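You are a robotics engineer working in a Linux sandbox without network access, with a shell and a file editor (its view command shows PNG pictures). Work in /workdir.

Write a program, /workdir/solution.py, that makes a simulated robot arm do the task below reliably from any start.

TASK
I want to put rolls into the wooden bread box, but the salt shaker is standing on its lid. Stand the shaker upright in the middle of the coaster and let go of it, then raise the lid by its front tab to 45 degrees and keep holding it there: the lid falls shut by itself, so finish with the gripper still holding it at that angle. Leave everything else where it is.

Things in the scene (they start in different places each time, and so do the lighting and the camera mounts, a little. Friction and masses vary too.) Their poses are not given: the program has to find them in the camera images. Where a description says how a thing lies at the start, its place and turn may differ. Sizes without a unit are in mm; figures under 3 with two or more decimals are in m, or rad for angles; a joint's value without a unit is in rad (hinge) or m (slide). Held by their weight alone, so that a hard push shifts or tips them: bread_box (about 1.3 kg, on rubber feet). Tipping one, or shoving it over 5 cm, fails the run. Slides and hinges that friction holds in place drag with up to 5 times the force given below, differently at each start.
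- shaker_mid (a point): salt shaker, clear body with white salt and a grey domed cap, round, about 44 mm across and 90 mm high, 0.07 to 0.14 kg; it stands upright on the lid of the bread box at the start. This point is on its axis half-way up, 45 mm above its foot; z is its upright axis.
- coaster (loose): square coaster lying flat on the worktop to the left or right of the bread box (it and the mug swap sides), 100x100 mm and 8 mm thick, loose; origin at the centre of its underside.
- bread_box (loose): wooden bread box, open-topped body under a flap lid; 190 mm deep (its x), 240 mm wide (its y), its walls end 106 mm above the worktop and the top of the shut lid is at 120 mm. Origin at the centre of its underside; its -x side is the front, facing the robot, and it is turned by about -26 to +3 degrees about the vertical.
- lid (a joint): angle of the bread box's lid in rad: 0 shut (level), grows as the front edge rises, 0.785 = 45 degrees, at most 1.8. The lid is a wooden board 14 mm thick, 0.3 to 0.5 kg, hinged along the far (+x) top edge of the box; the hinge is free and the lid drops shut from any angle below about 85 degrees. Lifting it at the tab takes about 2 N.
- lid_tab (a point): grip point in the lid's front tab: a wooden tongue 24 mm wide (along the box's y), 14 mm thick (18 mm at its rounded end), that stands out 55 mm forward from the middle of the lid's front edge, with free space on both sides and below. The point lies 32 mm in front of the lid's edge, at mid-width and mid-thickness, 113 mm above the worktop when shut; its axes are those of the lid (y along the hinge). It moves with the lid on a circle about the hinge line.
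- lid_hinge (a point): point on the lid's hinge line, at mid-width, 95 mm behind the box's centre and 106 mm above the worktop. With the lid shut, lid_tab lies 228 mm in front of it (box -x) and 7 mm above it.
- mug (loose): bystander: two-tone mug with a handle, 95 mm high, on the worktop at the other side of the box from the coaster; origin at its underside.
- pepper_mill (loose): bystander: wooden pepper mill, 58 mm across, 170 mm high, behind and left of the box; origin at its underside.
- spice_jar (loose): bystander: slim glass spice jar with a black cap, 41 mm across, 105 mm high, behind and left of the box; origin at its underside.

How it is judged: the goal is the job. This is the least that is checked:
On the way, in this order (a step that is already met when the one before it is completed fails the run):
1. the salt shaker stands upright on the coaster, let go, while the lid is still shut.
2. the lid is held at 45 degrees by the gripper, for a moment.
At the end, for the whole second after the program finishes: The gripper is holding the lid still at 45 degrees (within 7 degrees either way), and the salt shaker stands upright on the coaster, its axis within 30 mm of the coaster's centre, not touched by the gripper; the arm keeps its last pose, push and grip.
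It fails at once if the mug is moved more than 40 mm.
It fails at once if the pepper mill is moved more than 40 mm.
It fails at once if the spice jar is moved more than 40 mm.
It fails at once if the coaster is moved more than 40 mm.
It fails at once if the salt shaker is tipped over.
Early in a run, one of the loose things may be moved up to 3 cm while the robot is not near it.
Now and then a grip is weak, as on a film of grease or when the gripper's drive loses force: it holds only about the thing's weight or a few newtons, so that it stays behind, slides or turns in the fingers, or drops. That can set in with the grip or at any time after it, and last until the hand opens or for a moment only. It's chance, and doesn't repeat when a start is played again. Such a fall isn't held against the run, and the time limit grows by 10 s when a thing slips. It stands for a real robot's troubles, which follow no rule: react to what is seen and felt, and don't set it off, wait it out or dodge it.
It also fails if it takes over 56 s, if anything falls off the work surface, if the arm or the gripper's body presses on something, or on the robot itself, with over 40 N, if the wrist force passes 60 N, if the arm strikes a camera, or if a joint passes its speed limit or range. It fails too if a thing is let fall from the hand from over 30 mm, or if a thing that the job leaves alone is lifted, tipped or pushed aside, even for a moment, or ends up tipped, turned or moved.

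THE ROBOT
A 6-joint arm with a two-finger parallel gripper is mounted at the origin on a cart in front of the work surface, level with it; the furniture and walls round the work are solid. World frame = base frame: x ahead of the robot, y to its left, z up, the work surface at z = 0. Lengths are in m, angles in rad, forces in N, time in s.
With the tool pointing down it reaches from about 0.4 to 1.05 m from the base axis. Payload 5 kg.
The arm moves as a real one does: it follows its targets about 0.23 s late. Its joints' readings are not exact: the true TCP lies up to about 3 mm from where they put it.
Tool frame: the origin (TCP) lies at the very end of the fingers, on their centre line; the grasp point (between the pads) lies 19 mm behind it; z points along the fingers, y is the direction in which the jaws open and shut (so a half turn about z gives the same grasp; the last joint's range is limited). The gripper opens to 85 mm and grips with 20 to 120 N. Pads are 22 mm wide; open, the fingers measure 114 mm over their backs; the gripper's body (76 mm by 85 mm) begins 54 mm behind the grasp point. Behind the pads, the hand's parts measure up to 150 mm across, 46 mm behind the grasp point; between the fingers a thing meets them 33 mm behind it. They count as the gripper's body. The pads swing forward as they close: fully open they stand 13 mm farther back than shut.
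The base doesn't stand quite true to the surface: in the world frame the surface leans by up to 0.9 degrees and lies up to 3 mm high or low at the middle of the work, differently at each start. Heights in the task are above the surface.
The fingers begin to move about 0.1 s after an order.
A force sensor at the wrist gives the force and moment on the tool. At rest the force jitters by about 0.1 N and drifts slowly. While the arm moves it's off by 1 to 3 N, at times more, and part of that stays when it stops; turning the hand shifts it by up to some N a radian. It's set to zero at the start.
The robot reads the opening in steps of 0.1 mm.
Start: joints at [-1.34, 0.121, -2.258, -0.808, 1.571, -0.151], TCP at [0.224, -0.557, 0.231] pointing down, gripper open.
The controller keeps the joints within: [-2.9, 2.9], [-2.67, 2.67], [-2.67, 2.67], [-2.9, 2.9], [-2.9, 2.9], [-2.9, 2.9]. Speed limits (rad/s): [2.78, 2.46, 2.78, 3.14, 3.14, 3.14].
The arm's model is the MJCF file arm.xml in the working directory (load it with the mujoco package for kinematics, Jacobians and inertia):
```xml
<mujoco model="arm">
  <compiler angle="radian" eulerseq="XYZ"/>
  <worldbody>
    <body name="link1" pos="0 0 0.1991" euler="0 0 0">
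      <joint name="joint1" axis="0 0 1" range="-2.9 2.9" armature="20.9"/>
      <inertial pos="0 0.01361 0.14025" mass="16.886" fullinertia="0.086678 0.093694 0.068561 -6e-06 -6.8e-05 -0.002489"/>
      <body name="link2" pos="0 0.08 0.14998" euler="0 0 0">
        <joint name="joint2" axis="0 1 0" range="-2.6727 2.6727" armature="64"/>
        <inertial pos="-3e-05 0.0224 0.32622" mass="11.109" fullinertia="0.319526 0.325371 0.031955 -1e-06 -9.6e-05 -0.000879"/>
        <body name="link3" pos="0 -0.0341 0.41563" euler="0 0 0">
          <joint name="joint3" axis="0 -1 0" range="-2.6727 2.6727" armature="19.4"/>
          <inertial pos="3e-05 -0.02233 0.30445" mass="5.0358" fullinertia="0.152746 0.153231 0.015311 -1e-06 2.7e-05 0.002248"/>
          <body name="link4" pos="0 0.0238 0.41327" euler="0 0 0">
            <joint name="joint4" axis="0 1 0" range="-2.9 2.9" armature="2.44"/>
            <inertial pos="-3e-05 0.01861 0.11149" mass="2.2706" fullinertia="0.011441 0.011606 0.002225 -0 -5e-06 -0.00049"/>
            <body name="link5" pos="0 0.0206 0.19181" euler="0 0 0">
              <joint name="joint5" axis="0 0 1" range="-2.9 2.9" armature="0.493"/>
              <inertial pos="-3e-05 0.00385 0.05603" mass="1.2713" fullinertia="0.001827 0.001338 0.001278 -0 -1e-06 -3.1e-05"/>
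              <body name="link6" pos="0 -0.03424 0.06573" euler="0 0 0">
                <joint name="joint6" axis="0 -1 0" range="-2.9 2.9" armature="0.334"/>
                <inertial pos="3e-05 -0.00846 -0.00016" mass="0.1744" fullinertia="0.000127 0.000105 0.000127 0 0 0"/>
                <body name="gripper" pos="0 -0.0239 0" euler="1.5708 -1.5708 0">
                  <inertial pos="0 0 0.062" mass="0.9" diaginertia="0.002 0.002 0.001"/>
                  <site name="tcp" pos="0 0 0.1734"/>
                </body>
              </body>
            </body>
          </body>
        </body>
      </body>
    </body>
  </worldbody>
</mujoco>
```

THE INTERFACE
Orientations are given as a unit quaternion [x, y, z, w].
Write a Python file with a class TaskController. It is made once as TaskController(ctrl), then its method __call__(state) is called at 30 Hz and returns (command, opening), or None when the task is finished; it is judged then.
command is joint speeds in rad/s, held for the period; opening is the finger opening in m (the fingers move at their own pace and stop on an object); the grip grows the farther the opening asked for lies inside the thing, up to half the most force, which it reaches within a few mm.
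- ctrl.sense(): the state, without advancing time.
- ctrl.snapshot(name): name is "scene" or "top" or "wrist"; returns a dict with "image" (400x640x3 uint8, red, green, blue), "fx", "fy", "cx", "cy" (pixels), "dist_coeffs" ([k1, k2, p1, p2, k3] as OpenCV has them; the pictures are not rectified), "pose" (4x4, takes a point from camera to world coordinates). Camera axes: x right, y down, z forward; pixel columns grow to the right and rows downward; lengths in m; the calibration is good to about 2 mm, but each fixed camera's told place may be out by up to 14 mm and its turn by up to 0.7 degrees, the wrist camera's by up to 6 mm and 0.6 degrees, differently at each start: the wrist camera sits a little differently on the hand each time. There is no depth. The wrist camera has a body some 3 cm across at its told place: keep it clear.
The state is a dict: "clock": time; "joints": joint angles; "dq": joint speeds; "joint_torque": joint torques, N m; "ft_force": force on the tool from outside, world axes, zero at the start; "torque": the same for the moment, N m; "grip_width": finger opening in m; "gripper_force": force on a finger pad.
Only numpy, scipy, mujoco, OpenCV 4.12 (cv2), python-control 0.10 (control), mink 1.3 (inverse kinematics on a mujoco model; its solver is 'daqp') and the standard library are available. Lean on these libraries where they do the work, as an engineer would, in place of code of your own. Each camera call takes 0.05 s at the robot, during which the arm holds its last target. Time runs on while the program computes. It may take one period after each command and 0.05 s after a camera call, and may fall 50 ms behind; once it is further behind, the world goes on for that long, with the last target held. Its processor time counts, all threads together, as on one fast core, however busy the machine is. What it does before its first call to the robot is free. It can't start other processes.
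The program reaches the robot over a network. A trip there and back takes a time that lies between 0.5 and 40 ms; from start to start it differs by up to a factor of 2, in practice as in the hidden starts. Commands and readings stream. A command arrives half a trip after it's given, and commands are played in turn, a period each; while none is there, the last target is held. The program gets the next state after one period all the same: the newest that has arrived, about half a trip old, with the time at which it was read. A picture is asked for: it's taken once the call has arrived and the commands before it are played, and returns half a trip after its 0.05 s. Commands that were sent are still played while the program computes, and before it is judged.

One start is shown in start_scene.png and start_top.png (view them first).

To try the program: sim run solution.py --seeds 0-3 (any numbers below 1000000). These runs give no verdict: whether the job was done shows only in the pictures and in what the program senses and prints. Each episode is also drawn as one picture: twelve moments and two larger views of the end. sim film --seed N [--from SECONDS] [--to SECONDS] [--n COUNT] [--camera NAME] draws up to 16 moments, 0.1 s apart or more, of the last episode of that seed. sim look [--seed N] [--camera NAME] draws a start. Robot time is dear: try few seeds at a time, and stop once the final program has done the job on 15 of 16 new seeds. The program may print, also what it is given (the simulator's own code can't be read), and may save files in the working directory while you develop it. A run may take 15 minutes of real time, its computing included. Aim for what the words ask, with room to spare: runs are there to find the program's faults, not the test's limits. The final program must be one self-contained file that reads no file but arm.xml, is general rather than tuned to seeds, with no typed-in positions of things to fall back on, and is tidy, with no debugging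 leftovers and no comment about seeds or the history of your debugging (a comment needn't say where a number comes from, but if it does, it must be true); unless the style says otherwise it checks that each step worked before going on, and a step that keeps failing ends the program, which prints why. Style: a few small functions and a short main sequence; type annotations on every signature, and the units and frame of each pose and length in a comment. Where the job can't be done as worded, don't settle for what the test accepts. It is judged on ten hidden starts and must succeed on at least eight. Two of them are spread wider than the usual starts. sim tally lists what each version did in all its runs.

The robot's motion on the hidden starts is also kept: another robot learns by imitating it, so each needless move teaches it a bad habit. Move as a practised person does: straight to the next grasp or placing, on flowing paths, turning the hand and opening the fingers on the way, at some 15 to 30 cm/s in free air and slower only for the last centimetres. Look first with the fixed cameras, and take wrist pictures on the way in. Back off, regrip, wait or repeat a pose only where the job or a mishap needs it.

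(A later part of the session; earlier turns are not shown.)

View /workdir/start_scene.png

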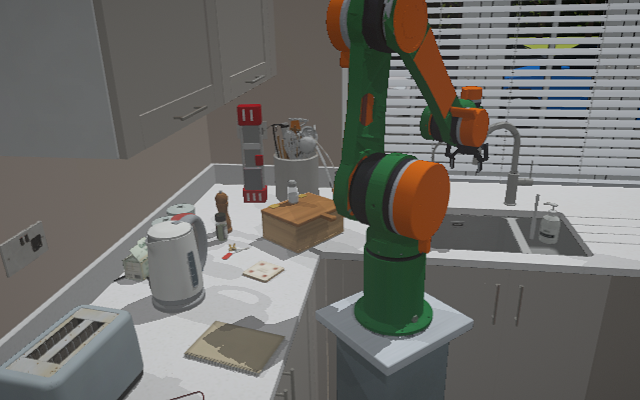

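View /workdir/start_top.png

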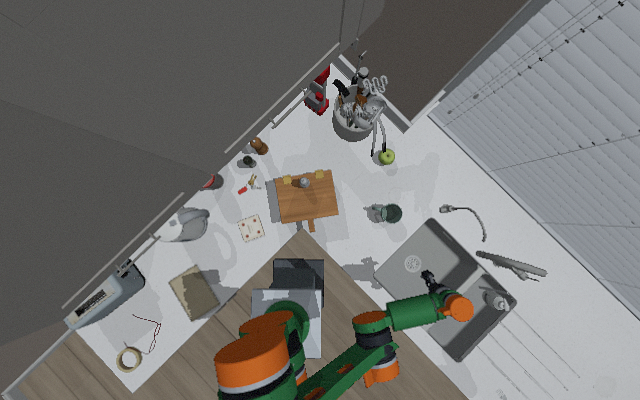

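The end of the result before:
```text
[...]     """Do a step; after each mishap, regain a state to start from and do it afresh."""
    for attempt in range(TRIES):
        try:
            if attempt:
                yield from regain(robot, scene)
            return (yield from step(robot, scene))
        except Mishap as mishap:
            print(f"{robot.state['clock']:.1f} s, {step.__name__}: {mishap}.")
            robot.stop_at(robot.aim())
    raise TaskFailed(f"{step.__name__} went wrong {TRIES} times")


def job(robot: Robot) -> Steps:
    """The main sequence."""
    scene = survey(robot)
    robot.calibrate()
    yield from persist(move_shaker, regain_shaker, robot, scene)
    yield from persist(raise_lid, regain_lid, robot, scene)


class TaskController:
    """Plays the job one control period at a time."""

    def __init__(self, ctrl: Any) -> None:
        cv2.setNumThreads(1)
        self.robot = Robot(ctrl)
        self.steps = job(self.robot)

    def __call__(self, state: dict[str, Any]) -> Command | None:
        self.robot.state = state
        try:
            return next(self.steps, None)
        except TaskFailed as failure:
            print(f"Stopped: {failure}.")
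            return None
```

```bash
cd /workdir && sim run solution.py --seeds 308-315 2>&1 | grep -v drawn; sim tally | tail -30
```

View /workdir/pics/film_55_304.png

```text
seed 308: ran (14.53 s)
  peaks (forces smoothed over 0.04 s; joint_speed as a share of its limit): {'wrist_N': 16.34, 'joint_speed': 0.42}
seed 309: ran (13.55 s)
  peaks (forces smoothed over 0.04 s; joint_speed as a share of its limit): {'wrist_N': 15.46, 'joint_speed': 0.39}
seed 310: ran (18.87 s)
  peaks (forces smoothed over 0.04 s; joint_speed as a share of its limit): {'wrist_N': 20.22, 'joint_speed': 0.4}
  printed:
    6.5 s, move_shaker: the shaker did not come up with the hand.
seed 311: ran (14.6 s)
  peaks (forces smoothed over 0.04 s; joint_speed as a share of its limit): {'wrist_N': 17.81, 'joint_speed': 0.56}
seed 312: ran (15.21 s)
  peaks (forces smoothed over 0.04 s; joint_speed as a share of its limit): {'wrist_N': 26.65, 'joint_speed': 0.37}
seed 313: ran (14.83 s)
  peaks (forces smoothed over 0.04 s; joint_speed as a share of its limit): {'wrist_N': 14.21, 'joint_speed': 0.43}
seed 314: ran (14.57 s)
  peaks (forces smoothed over 0.04 s; joint_speed as a share of its limit): {'wrist_N': 13.3, 'joint_speed': 0.44}
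seed 315: ran (14.05 s)
  peaks (forces smoothed over 0.04 s; joint_speed as a share of its limit): {'wrist_N': 16.28, 'joint_speed': 0.41}
8 run
versions 1-5: 10 runs
version 6, dev/logged.py: 6 runs, on seeds 100-105; peak wrist force 68 N, highest fall 0 mm, largest shift of a thing to be left alone 1 mm
version 7, dev/logged.py: 1 runs, on seeds 104; peak wrist force 68 N, highest fall 0 mm, largest shift of a thing to be left alone 0 mm
version 8, dev/logged.py: 8 runs, on seeds 104,106-112; peak wrist force 30 N, highest fall 0 mm, largest shift of a thing to be left alone 2 mm
version 9, dev/logged.py: 8 runs, on seeds 113-120; peak wrist force 27 N, highest fall 1 mm, largest shift of a thing to be left alone 2 mm
version 10, dev/i1.py: 1 runs, on seeds 113; peak wrist force 12 N, highest fall 0 mm, largest shift of a thing to be left alone 0 mm
version 11, dev/i2.py: 1 runs, on seeds 116; peak wrist force 10 N, highest fall 0 mm, largest shift of a thing to be left alone 1 mm
version 12, dev/i1.py: 1 runs, on seeds 113; peak wrist force 61 N, highest fall 0 mm, largest shift of a thing to be left alone 0 mm
version 13, dev/i2.py: 1 runs, on seeds 116; peak wrist force 17 N, highest fall 10 mm, largest shift of a thing to be left alone 1 mm
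version 14, dev/i1.py: 1 runs, on seeds 113; peak wrist force 28 N, highest fall 0 mm, largest shift of a thing to be left alone 1 mm
version 15, dev/i2.py: 1 runs, on seeds 116; peak wrist force 17 N, highest fall 10 mm, largest shift of a thing to be left alone 1 mm
version 16, dev/logged.py: 8 runs, on seeds 200-207; peak wrist force 26 N, highest fall 0 mm, largest shift of a thing to be left alone 2 mm
version 17, solution.py as it stands: 16 runs, on seeds 300-315; peak wrist force 29 N, highest fall 0 mm, largest shift of a thing to be left alone 2 mm
```

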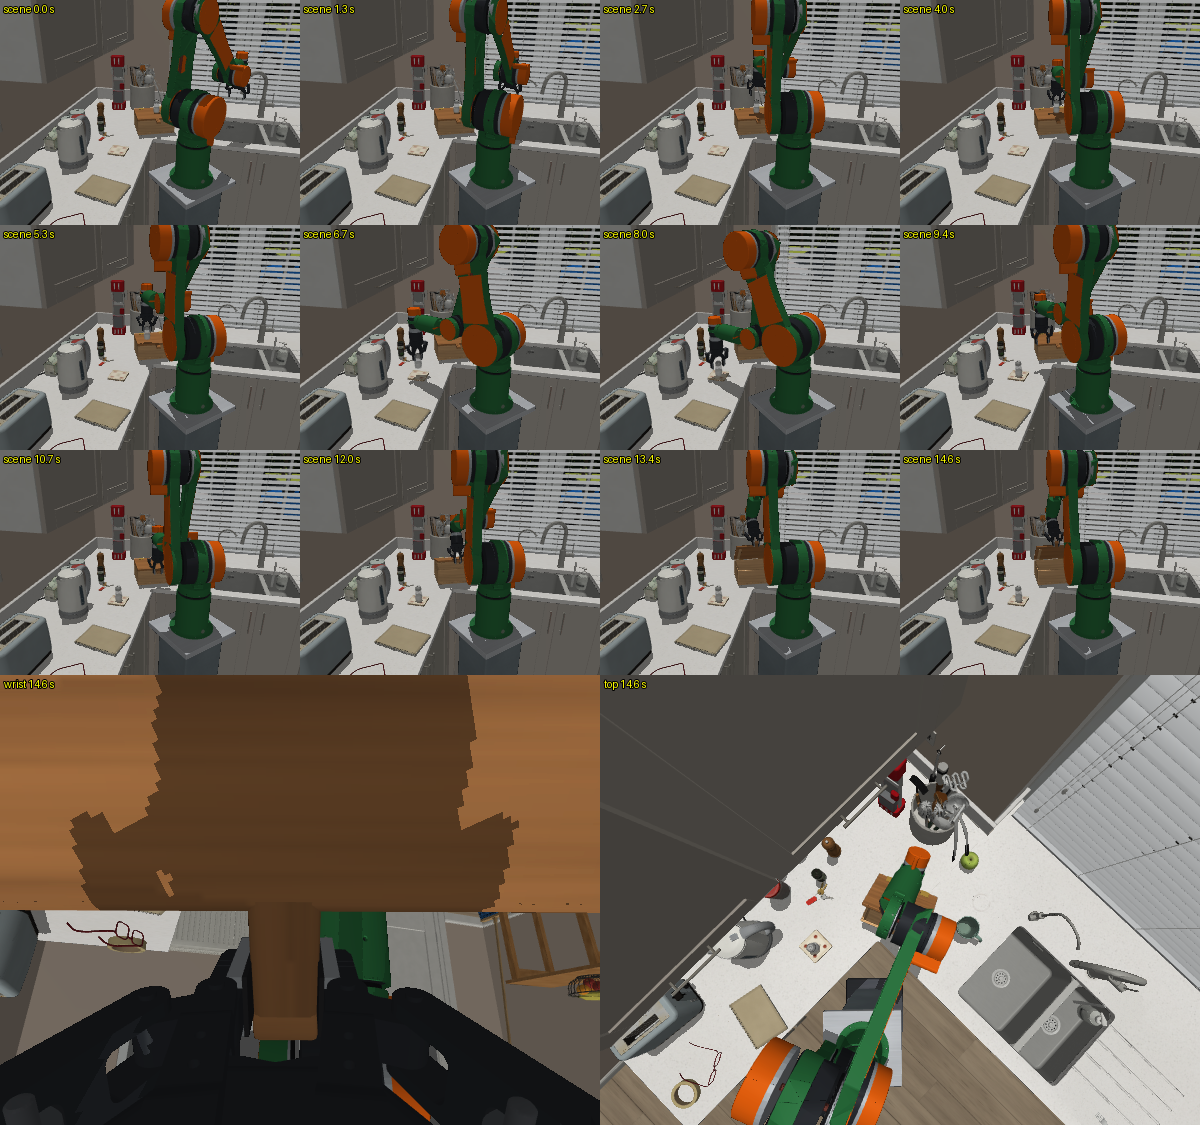

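```bash
cd /workdir && cat > dev/ends.py <<'E'
import cv2,glob,numpy as np
for k,seeds in enumerate((range(300,308),range(308,316))):
    rows=[]
    for s in seeds:
        im=cv2.imread(sorted(glob.glob(f'pics/film_*_{s}.png'))[-1])
        a=cv2.resize(im[450:675,950:1200],(333,300)); b=cv2.resize(im[675:,:600],(300,300)); c=cv2.resize(im[800:1060,750:1060],(357,300))
        r=np.hstack([a,b,c]); cv2.putText(r,str(s),(5,290),0,.8,(0,255,255),2); rows.append(r)
    cv2.imwrite(f'dev/ends{k}.png',np.hstack([np.vstack(rows[:4]),np.vstack(rows[4:])]))
E
python dev/ends.py; sim film --seed 310 --from 4 --to 11.5 --n 16 --camera wrist
```

View /workdir/dev/ends0.png

View /workdir/dev/ends1.png

```text
picture: /workdir/pics/part_1_310.png
```

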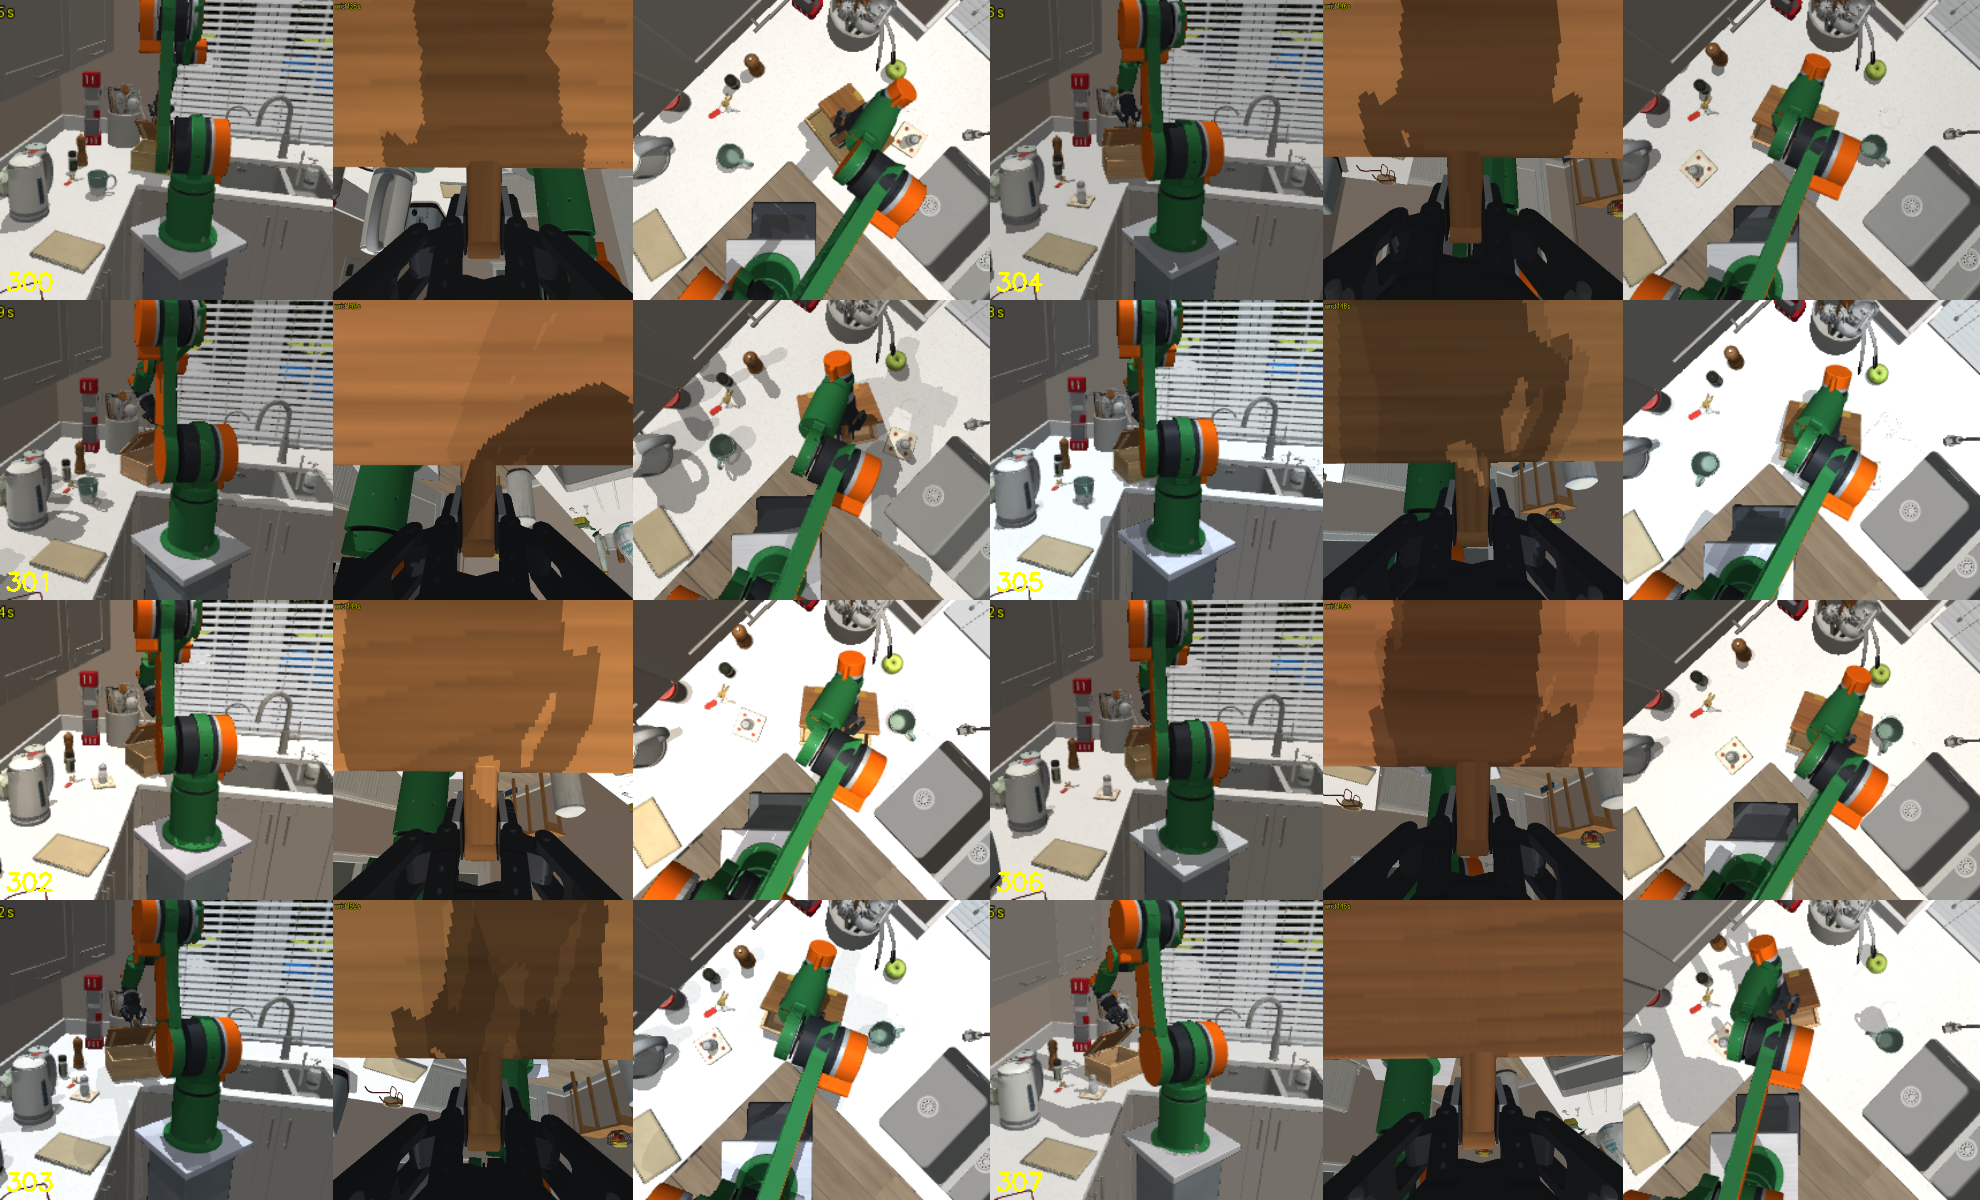

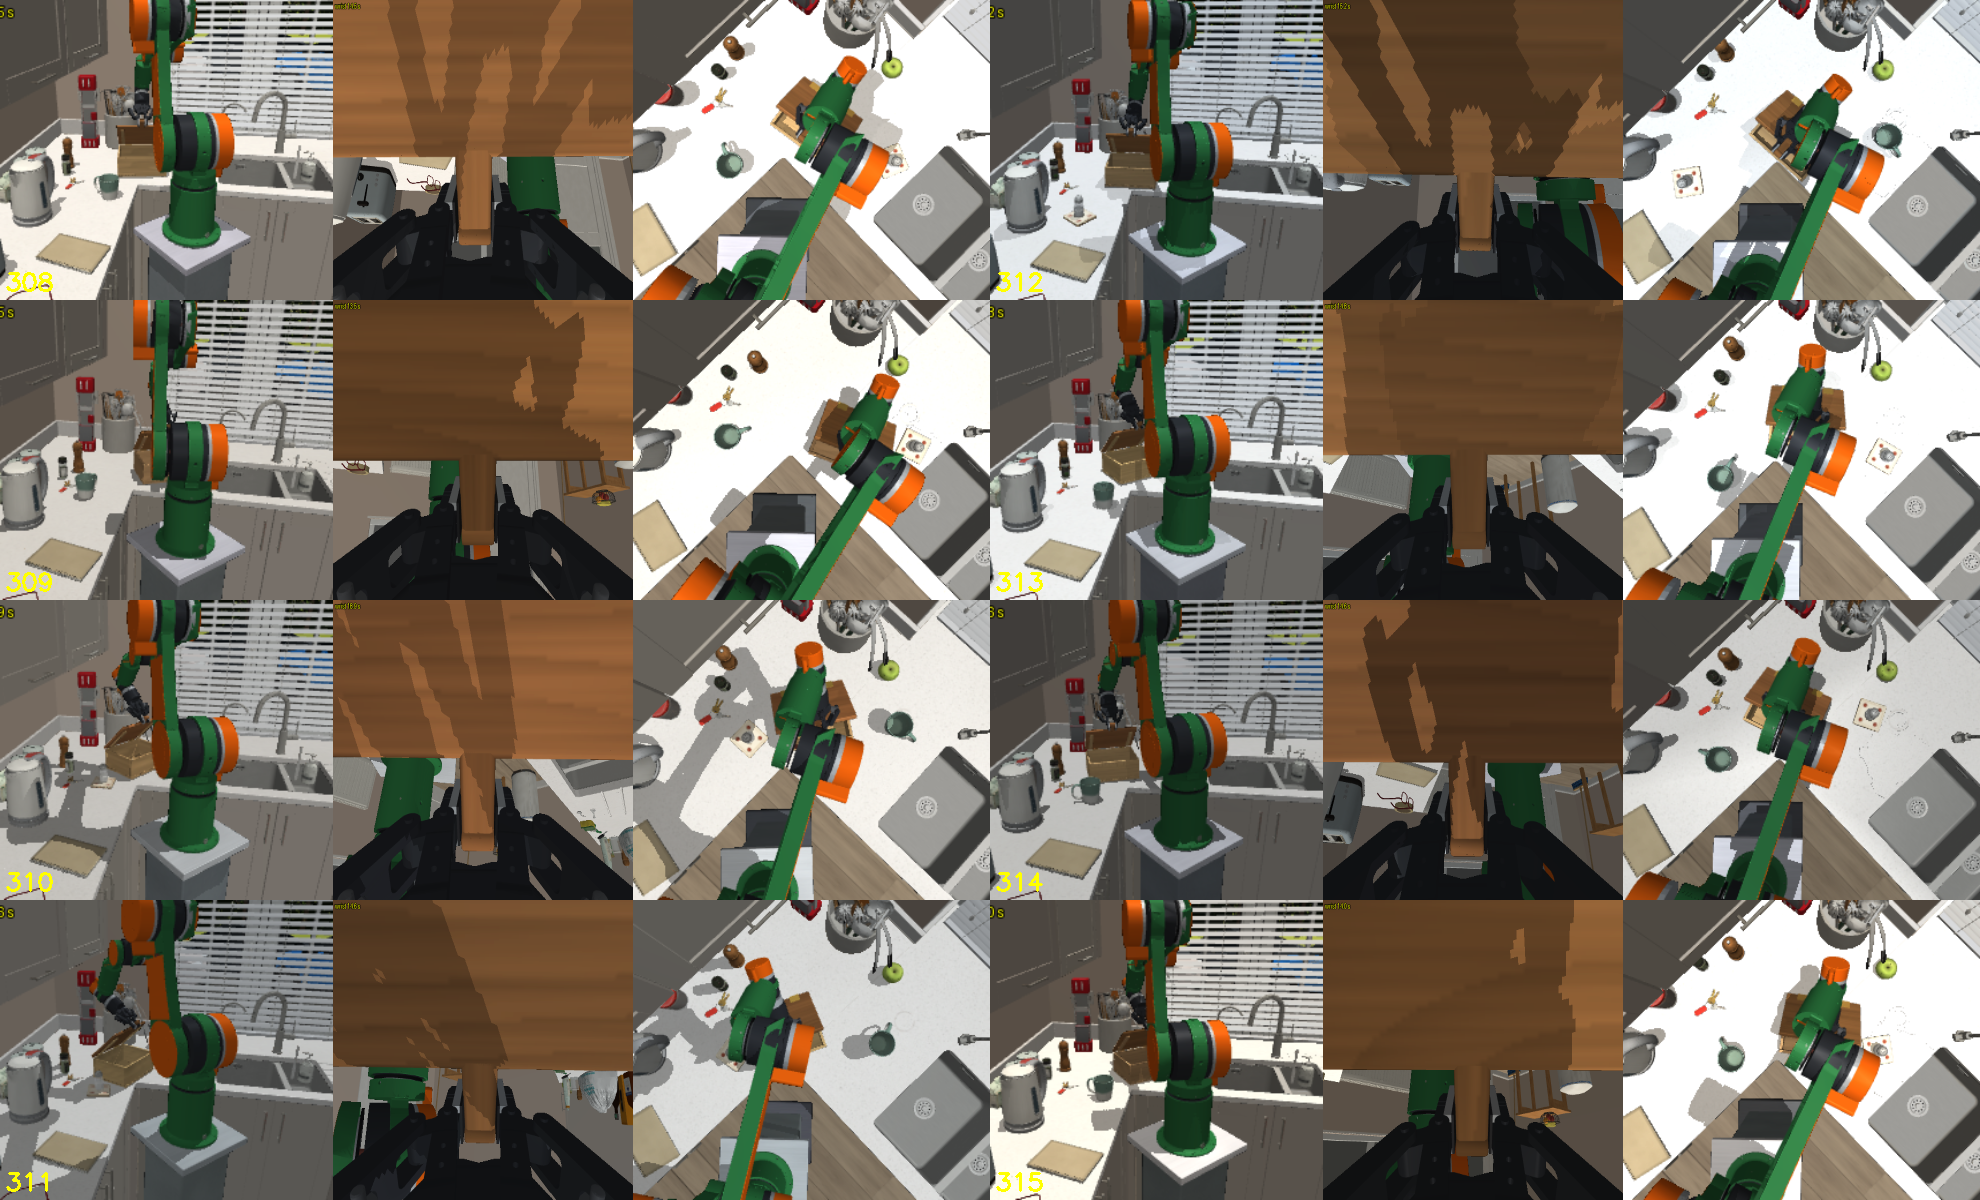

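```bash
cd /workdir && sim film --seed 305 --from 7.5 --to 14.8 --n 12 --camera top; ls pics/part_*
```

View /workdir/pics/part_1_310.png

```text
picture: /workdir/pics/part_2_305.png
pics/part_0_104.png
pics/part_1_310.png
pics/part_2_305.png
```

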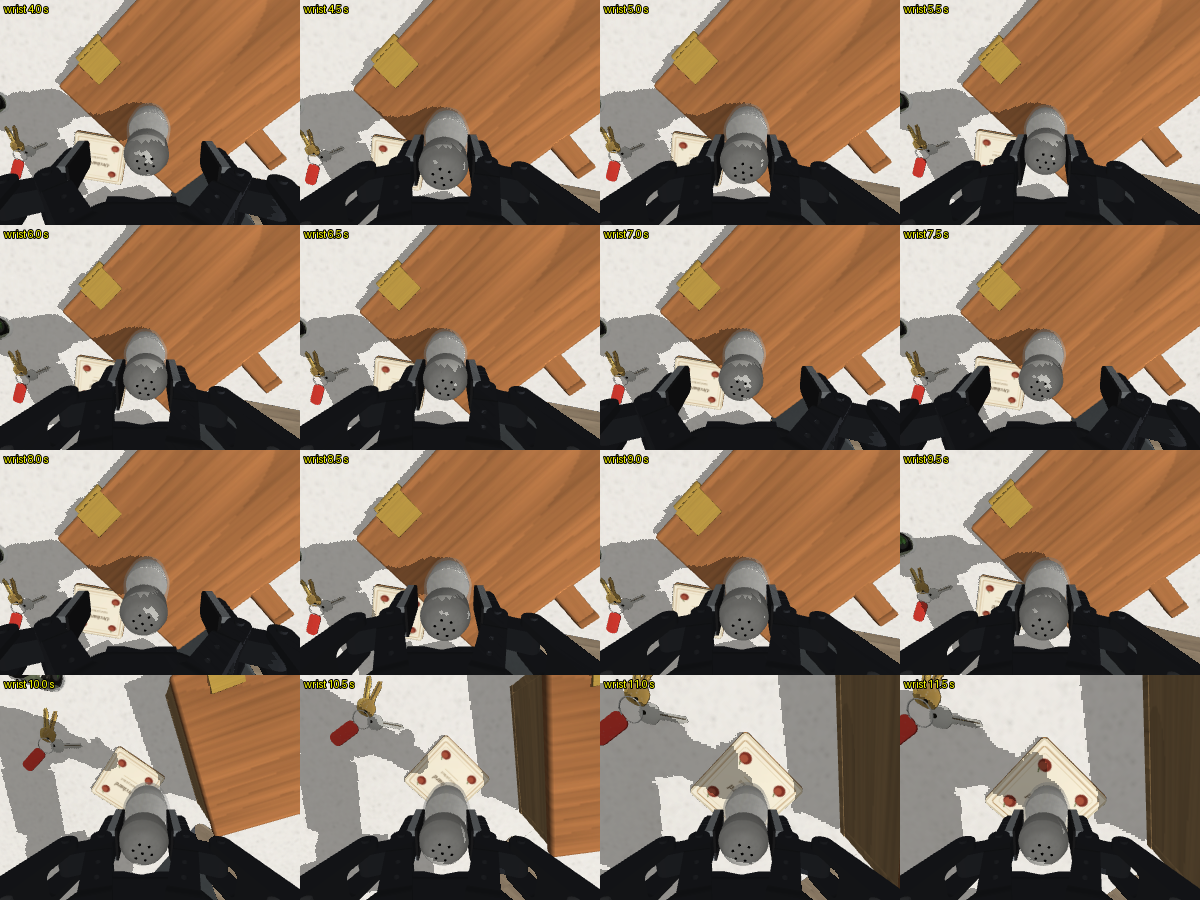

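View /workdir/pics/part_2_305.png

```bash
cd /workdir && sed -n 310,530p solution.py
```

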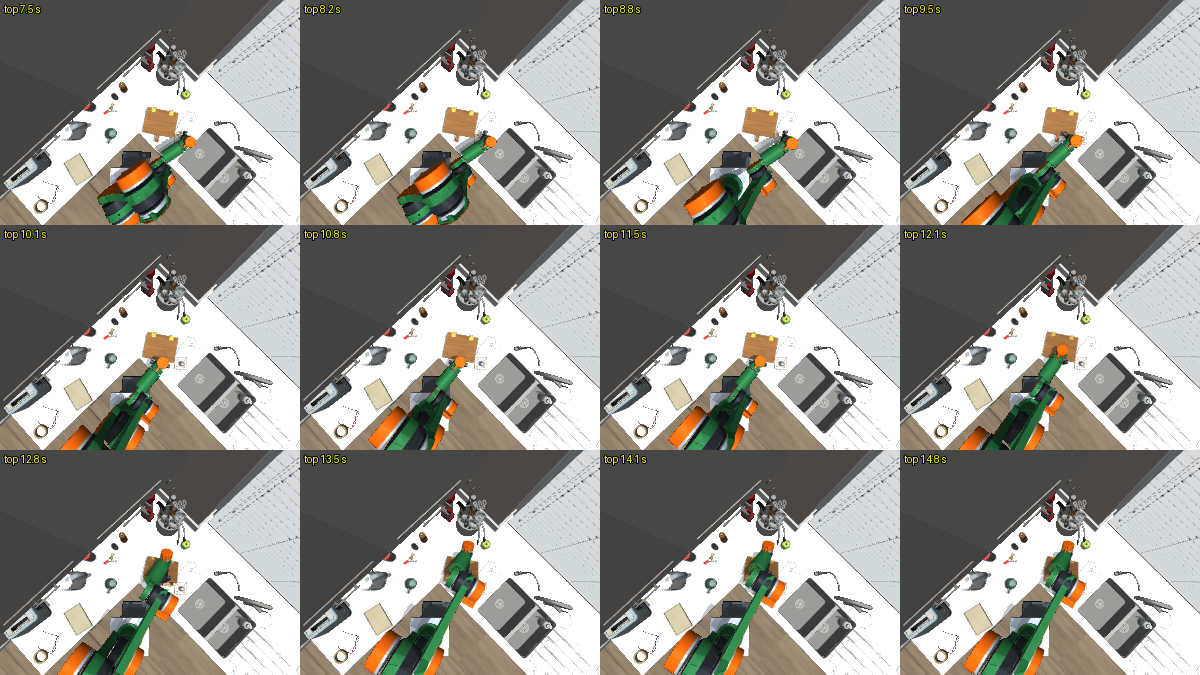

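```text


def guess_shaker(view: View, box: Array) -> Array | None:
    """Rough world position (m) of the shaker's foot in the top view: the grey patch on the lid."""
    cell, half = 0.002, 0.14  # m
    image, to_world = view.plan(box @ frame(LID_TOP * UP), half, cell)
    x, y = np.meshgrid(*[np.linspace(-half, half, len(image))] * 2)
    on_lid = np.minimum(np.minimum(x - LID_FRONT, LID_BACK - x), LID_SIDE - np.abs(y)) > 0.004
    wood = tint(image, 2)
    grey = (on_lid & (wood < 0.5 * np.median(wood[on_lid]))).astype(np.float32)
    mask = disc(SHAKER_RADIUS / cell)
    centre, share = peak(cv2.filter2D(grey, -1, mask / mask.sum()))
    middle = view.at_height(to_world @ [*centre, 1], LID_TOP + SHAKER_HEIGHT / 2)
    return middle - SHAKER_HEIGHT / 2 * UP if share > 0.4 else None


def find_shaker(view: View, foot: Array, reach: float) -> Array | None:
    """World position (m) of the upright shaker's foot, by the seven holes in its cap; it is looked
    for on the level of foot (m, world) and within reach (m) of it."""
    cell = 0.0005  # m
    ring = HOLE_RING / cell
    image, to_world = view.plan(frame(foot + SHAKER_HEIGHT * UP), reach + HOLE_RING, cell)
    dark = cv2.morphologyEx(cv2.GaussianBlur(log_grey(image, 80), (0, 0), 1), cv2.MORPH_BLACKHAT, disc(4))
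    dark = cv2.GaussianBlur(np.sqrt(np.maximum(dark - 0.01, 0)), (0, 0), 1)
    metal = (np.abs(cv2.blur(tint(image, 2), (3, 3))) < 0.08) & (cv2.dilate(image[..., 1], disc(4)) > 40)
    edge = round(ring)
    size = len(dark) - 2 * edge
    score = np.zeros((size, size), np.float32)
    for turn in np.radians(np.arange(0, 60, 7.5)):
        holes = ring * np.exp(1j * (turn + np.pi / 3 * np.arange(6)))
        gaps = np.outer(holes * np.exp(1j * np.pi / 6), [1, 1 / np.sqrt(3)]).ravel()
        on, off = ([dark[edge + round(p.imag):, edge + round(p.real):][:size, :size] for p in places]
                   for places in (np.r_[holes, 0], gaps))
        score = np.maximum(score, (np.mean(on, axis=0) + np.min(on, axis=0)) / 2 - np.mean(off, axis=0))
    centre, contrast = peak(score * cv2.erode(metal.astype(np.uint8), disc(ring + 4))[edge:-edge, edge:-edge])
    return to_world @ [*(centre + edge), 1] - SHAKER_HEIGHT * UP if contrast > 0.17 else None


def find_dots(view: View, centre: Array, half: float, cell: float, least: float) -> Array:
    """World positions (m) of red dots of at least the area least (m^2), on the level of centre
    (m, world) and out to half (m) from it; cell (m) is the finest detail to look at."""
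    image, to_world = view.plan(frame(centre), half, cell)
    red = tint(image, 1)
    spots = (cv2.morphologyEx(red, cv2.MORPH_TOPHAT, disc(0.013 / cell)) > 0.035) & (red > 0.04)
    _, _, stats, places = cv2.connectedComponentsWithStats(spots.astype(np.uint8))
    area, extent = stats[:, 4] * cell ** 2, stats[:, 2:4].max(axis=1) * cell
    places = places[(area > least) & (area > 0.45 * extent ** 2) & (extent < 0.026)]
    return np.c_[places, np.ones(len(places))] @ to_world.T


def find_coaster(dots: Array) -> tuple[Array, float] | None:
    """Middle (m, world) of the coaster's square, made out from three or four of dots (m, world),
    and its seen size over its true size."""
    best, least = None, 0.011
    for one, other in combinations(dots, 2):
        size = np.linalg.norm(other - one) / (DOT_PITCH * np.sqrt(2))
        if abs(size - 1) < 0.09:
            middle, across = (one + other) / 2, np.cross(UP / 2, other - one)
            misses = [np.linalg.norm(dots - middle - side * across, axis=1).min() for side in (-1, 1)]
            error = min(misses) + 0.5 * min(max(misses), 0.012) + 0.025 * abs(size - 1)
            if error < least:
                best, least = (middle, size), error
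    return best


def find_half_hidden_coaster(dots: Array, hidden: Array) -> tuple[Array, float] | None:
    """Like find_coaster, from two neighbouring dots; the others lie towards hidden (m, world)."""
    for one, other in combinations(dots, 2):
        size = np.linalg.norm(other - one) / DOT_PITCH
        if abs(size - 1) < 0.06:
            side, across = (one + other) / 2, np.cross(UP / 2, other - one)
            return side + np.sign(across @ (hidden - side)) * across, size
    return None


@dataclass
class Scene:
    """Where the things were last seen, in the world frame (m)."""
    box: Array  # 4x4 pose
    shaker: Array  # middle of its foot
    coaster: Array  # middle of its top
    shaker_checked: bool = False  # whether the wrist camera has seen it yet
    coaster_checked: bool = False  # likewise

    @property
    def shaker_on_lid(self) -> bool:
        """Whether the shaker stands on the box rather than beside it."""
        return self.shaker[2] > LID_TOP / 2


# ------------------------------------------------------------------ the robot

@dataclass
class Stroke:
    """One smooth movement; path takes the share done (0 to 1) to a change of hand pose."""
    path: Callable[[float], Array]
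    duration: float  # s
    left: float  # s until it ends; more than duration while it waits to start

    def offset(self, left: float) -> Array:
        """Change of hand pose made when left (s) remains; it starts and ends at rest."""
        share = np.clip(1 - left / self.duration, 0, 1)
        return self.path(share ** 2 * (3 - 2 * share))


class Robot:
    """The arm and its cameras. Strokes that overlap in time add up, so that corners are rounded
    and corrections are made without stopping."""

    def __init__(self, ctrl: Any) -> None:
        model = mujoco.MjModel.from_xml_path("arm.xml")
        self.ctrl = ctrl
        self.target, self.actual = mink.Configuration(model), mink.Configuration(model)
        self.task = mink.FrameTask("tcp", "site", position_cost=1.0, orientation_cost=0.2)
        self.limits = [mink.ConfigurationLimit(model, min_distance_from_limits=0.028),
                       mink.VelocityLimit(model, {f"joint{i}": 1.8 for i in range(1, 7)})]
        self.state = ctrl.sense()
        self.target.update(self.state["joints"])
        self.opening = WIDE_OPEN  # m
        self.lost_below = 0.0  # finger opening (m) at which a held thing is gone; 0 if none is held
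        self.lifts: deque[float] = deque(maxlen=20)  # latest upward forces on the tool, N
        self.mount = np.eye(4)  # pose of the true wrist camera in the told one
        self.wrist = np.eye(4)  # pose of the true wrist camera in the tool frame
        self.strokes: list[Stroke] = []
        self.start = self.origin = self.hand()  # hand poses: the first, and where the strokes begin

    def tool(self) -> Array:
        """Measured 4x4 world pose of the tool."""
        self.actual.update(self.state["joints"])
        return self.actual.get_transform_frame_to_world("tcp", "site").as_matrix()

    def hand(self) -> Array:
        """Measured hand pose."""
        tool = self.tool()
        return np.r_[tool[:3, 3], np.arctan2(tool[0, 1], -tool[1, 1]), np.arctan2(-tool[2, 0], -tool[2, 2])]

    def aim(self) -> Array:
        """Hand pose being commanded now."""
        return self.origin + sum(stroke.offset(stroke.left) for stroke in self.strokes)

    def goal(self) -> Array:
        """Hand pose at which the strokes under way will end."""
        return self.origin + sum(stroke.offset(0.0) for stroke in self.strokes)

    def move(self, hand: Array, least: float, wait: float = 0.0) -> Stroke:
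        """Add a straight stroke that brings the goal to a hand pose; it starts after wait (s)
        and takes at least least (s)."""
        change = hand - self.goal()
        duration = max(least, np.linalg.norm(change[:3]) / SPEED, np.abs(change[3:]).max() / TURN_RATE)
        self.strokes.append(Stroke(lambda share: share * change, duration, wait + duration))
        return self.strokes[-1]

    def move_to_height(self, height: float, least: float) -> Stroke:
        """Like move, but straight up or down, until the TCP is at height (m)."""
        return self.move(raised(self.goal(), height - self.goal()[2]), least)

    def stop_at(self, hand: Array) -> None:
        """Drop all strokes and stay at a nearby hand pose."""
        self.origin, self.strokes = hand, []

    def step(self) -> Command:
        """Advance the strokes by one period, unless a held thing has been lost."""
        if self.state["grip_width"] < self.lost_below:
            self.lost_below = 0.0
            raise Mishap("the grip slipped off")
        self.lifts.append(self.state["ft_force"][2])
        for stroke in self.strokes:
            stroke.left = max(stroke.left - PERIOD, 0.0)
        self.origin = self.origin + sum(stroke.offset(0.0) for stroke in self.strokes if not stroke.left)
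        self.strokes = [stroke for stroke in self.strokes if stroke.left]
        self.task.set_target(mink.SE3.from_matrix(tool_frame(self.aim())))
        speeds = mink.solve_ik(self.target, [self.task], PERIOD, "daqp", damping=1e-6, limits=self.limits)
        self.target.integrate_inplace(speeds, PERIOD)
        return speeds, self.opening

    def follow(self, stroke: Stroke, left: float = 0.0) -> Steps:
        """Run until stroke has at most left (s) to go."""
        while stroke.left > left:
            yield self.step()

    def run(self, duration: float) -> Steps:
        """Run for duration (s)."""
        for _ in range(round(duration / PERIOD)):
            yield self.step()

    def grip(self, width: float) -> Steps:
        """Close on a thing about width (m) across, and check that it is in the fingers."""
        self.opening = width - 0.012
        widths = []
        while len(widths) < 9 or widths[-3] - widths[-1] > 0.0003:
            yield self.step()
            widths.append(self.state["grip_width"])
        if not width - 0.005 < widths[-1] < width + 0.011:
            raise Mishap(f"the fingers stopped at {1000 * widths[-1]:.0f} mm")
        self.lost_below = self.opening + 0.003

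    def firm(self) -> bool:
        """Whether the pads press with about their full force."""
        return self.state["gripper_force"] > FIRM_GRIP

    def release(self, opening: float) -> Steps:
        """Open to opening (m), and run until the fingers are most of the way there."""
        self.opening, self.lost_below = opening, 0.0
        for _ in range(30):
            if self.state["grip_width"] > opening - 0.012:
                break
            yield self.step()

    def look(self, name: str = "wrist") -> View:
        """Picture from a camera."""
        shot = self.ctrl.snapshot(name)
        matrix = np.array([[shot["fx"], 0, shot["cx"]], [0, shot["fy"], shot["cy"]], [0, 0, 1]])
        fingers = np.zeros(shot["image"].shape[:2], np.uint8)
        view = View(shot["image"], matrix, np.asarray(shot["dist_coeffs"]), shot["pose"], fingers)
        if name == "wrist":
            view.pose = view.pose @ self.mount
            finger = FINGER_COVER + [0, self.state["grip_width"] / 2, 0]
            for side in (-1, 1):
                pixels = view.project(apply(self.tool_in(view), finger * [1, side, 1]))
                cv2.fillConvexPoly(fingers, pixels.astype(np.int32), 1)
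        return view
```

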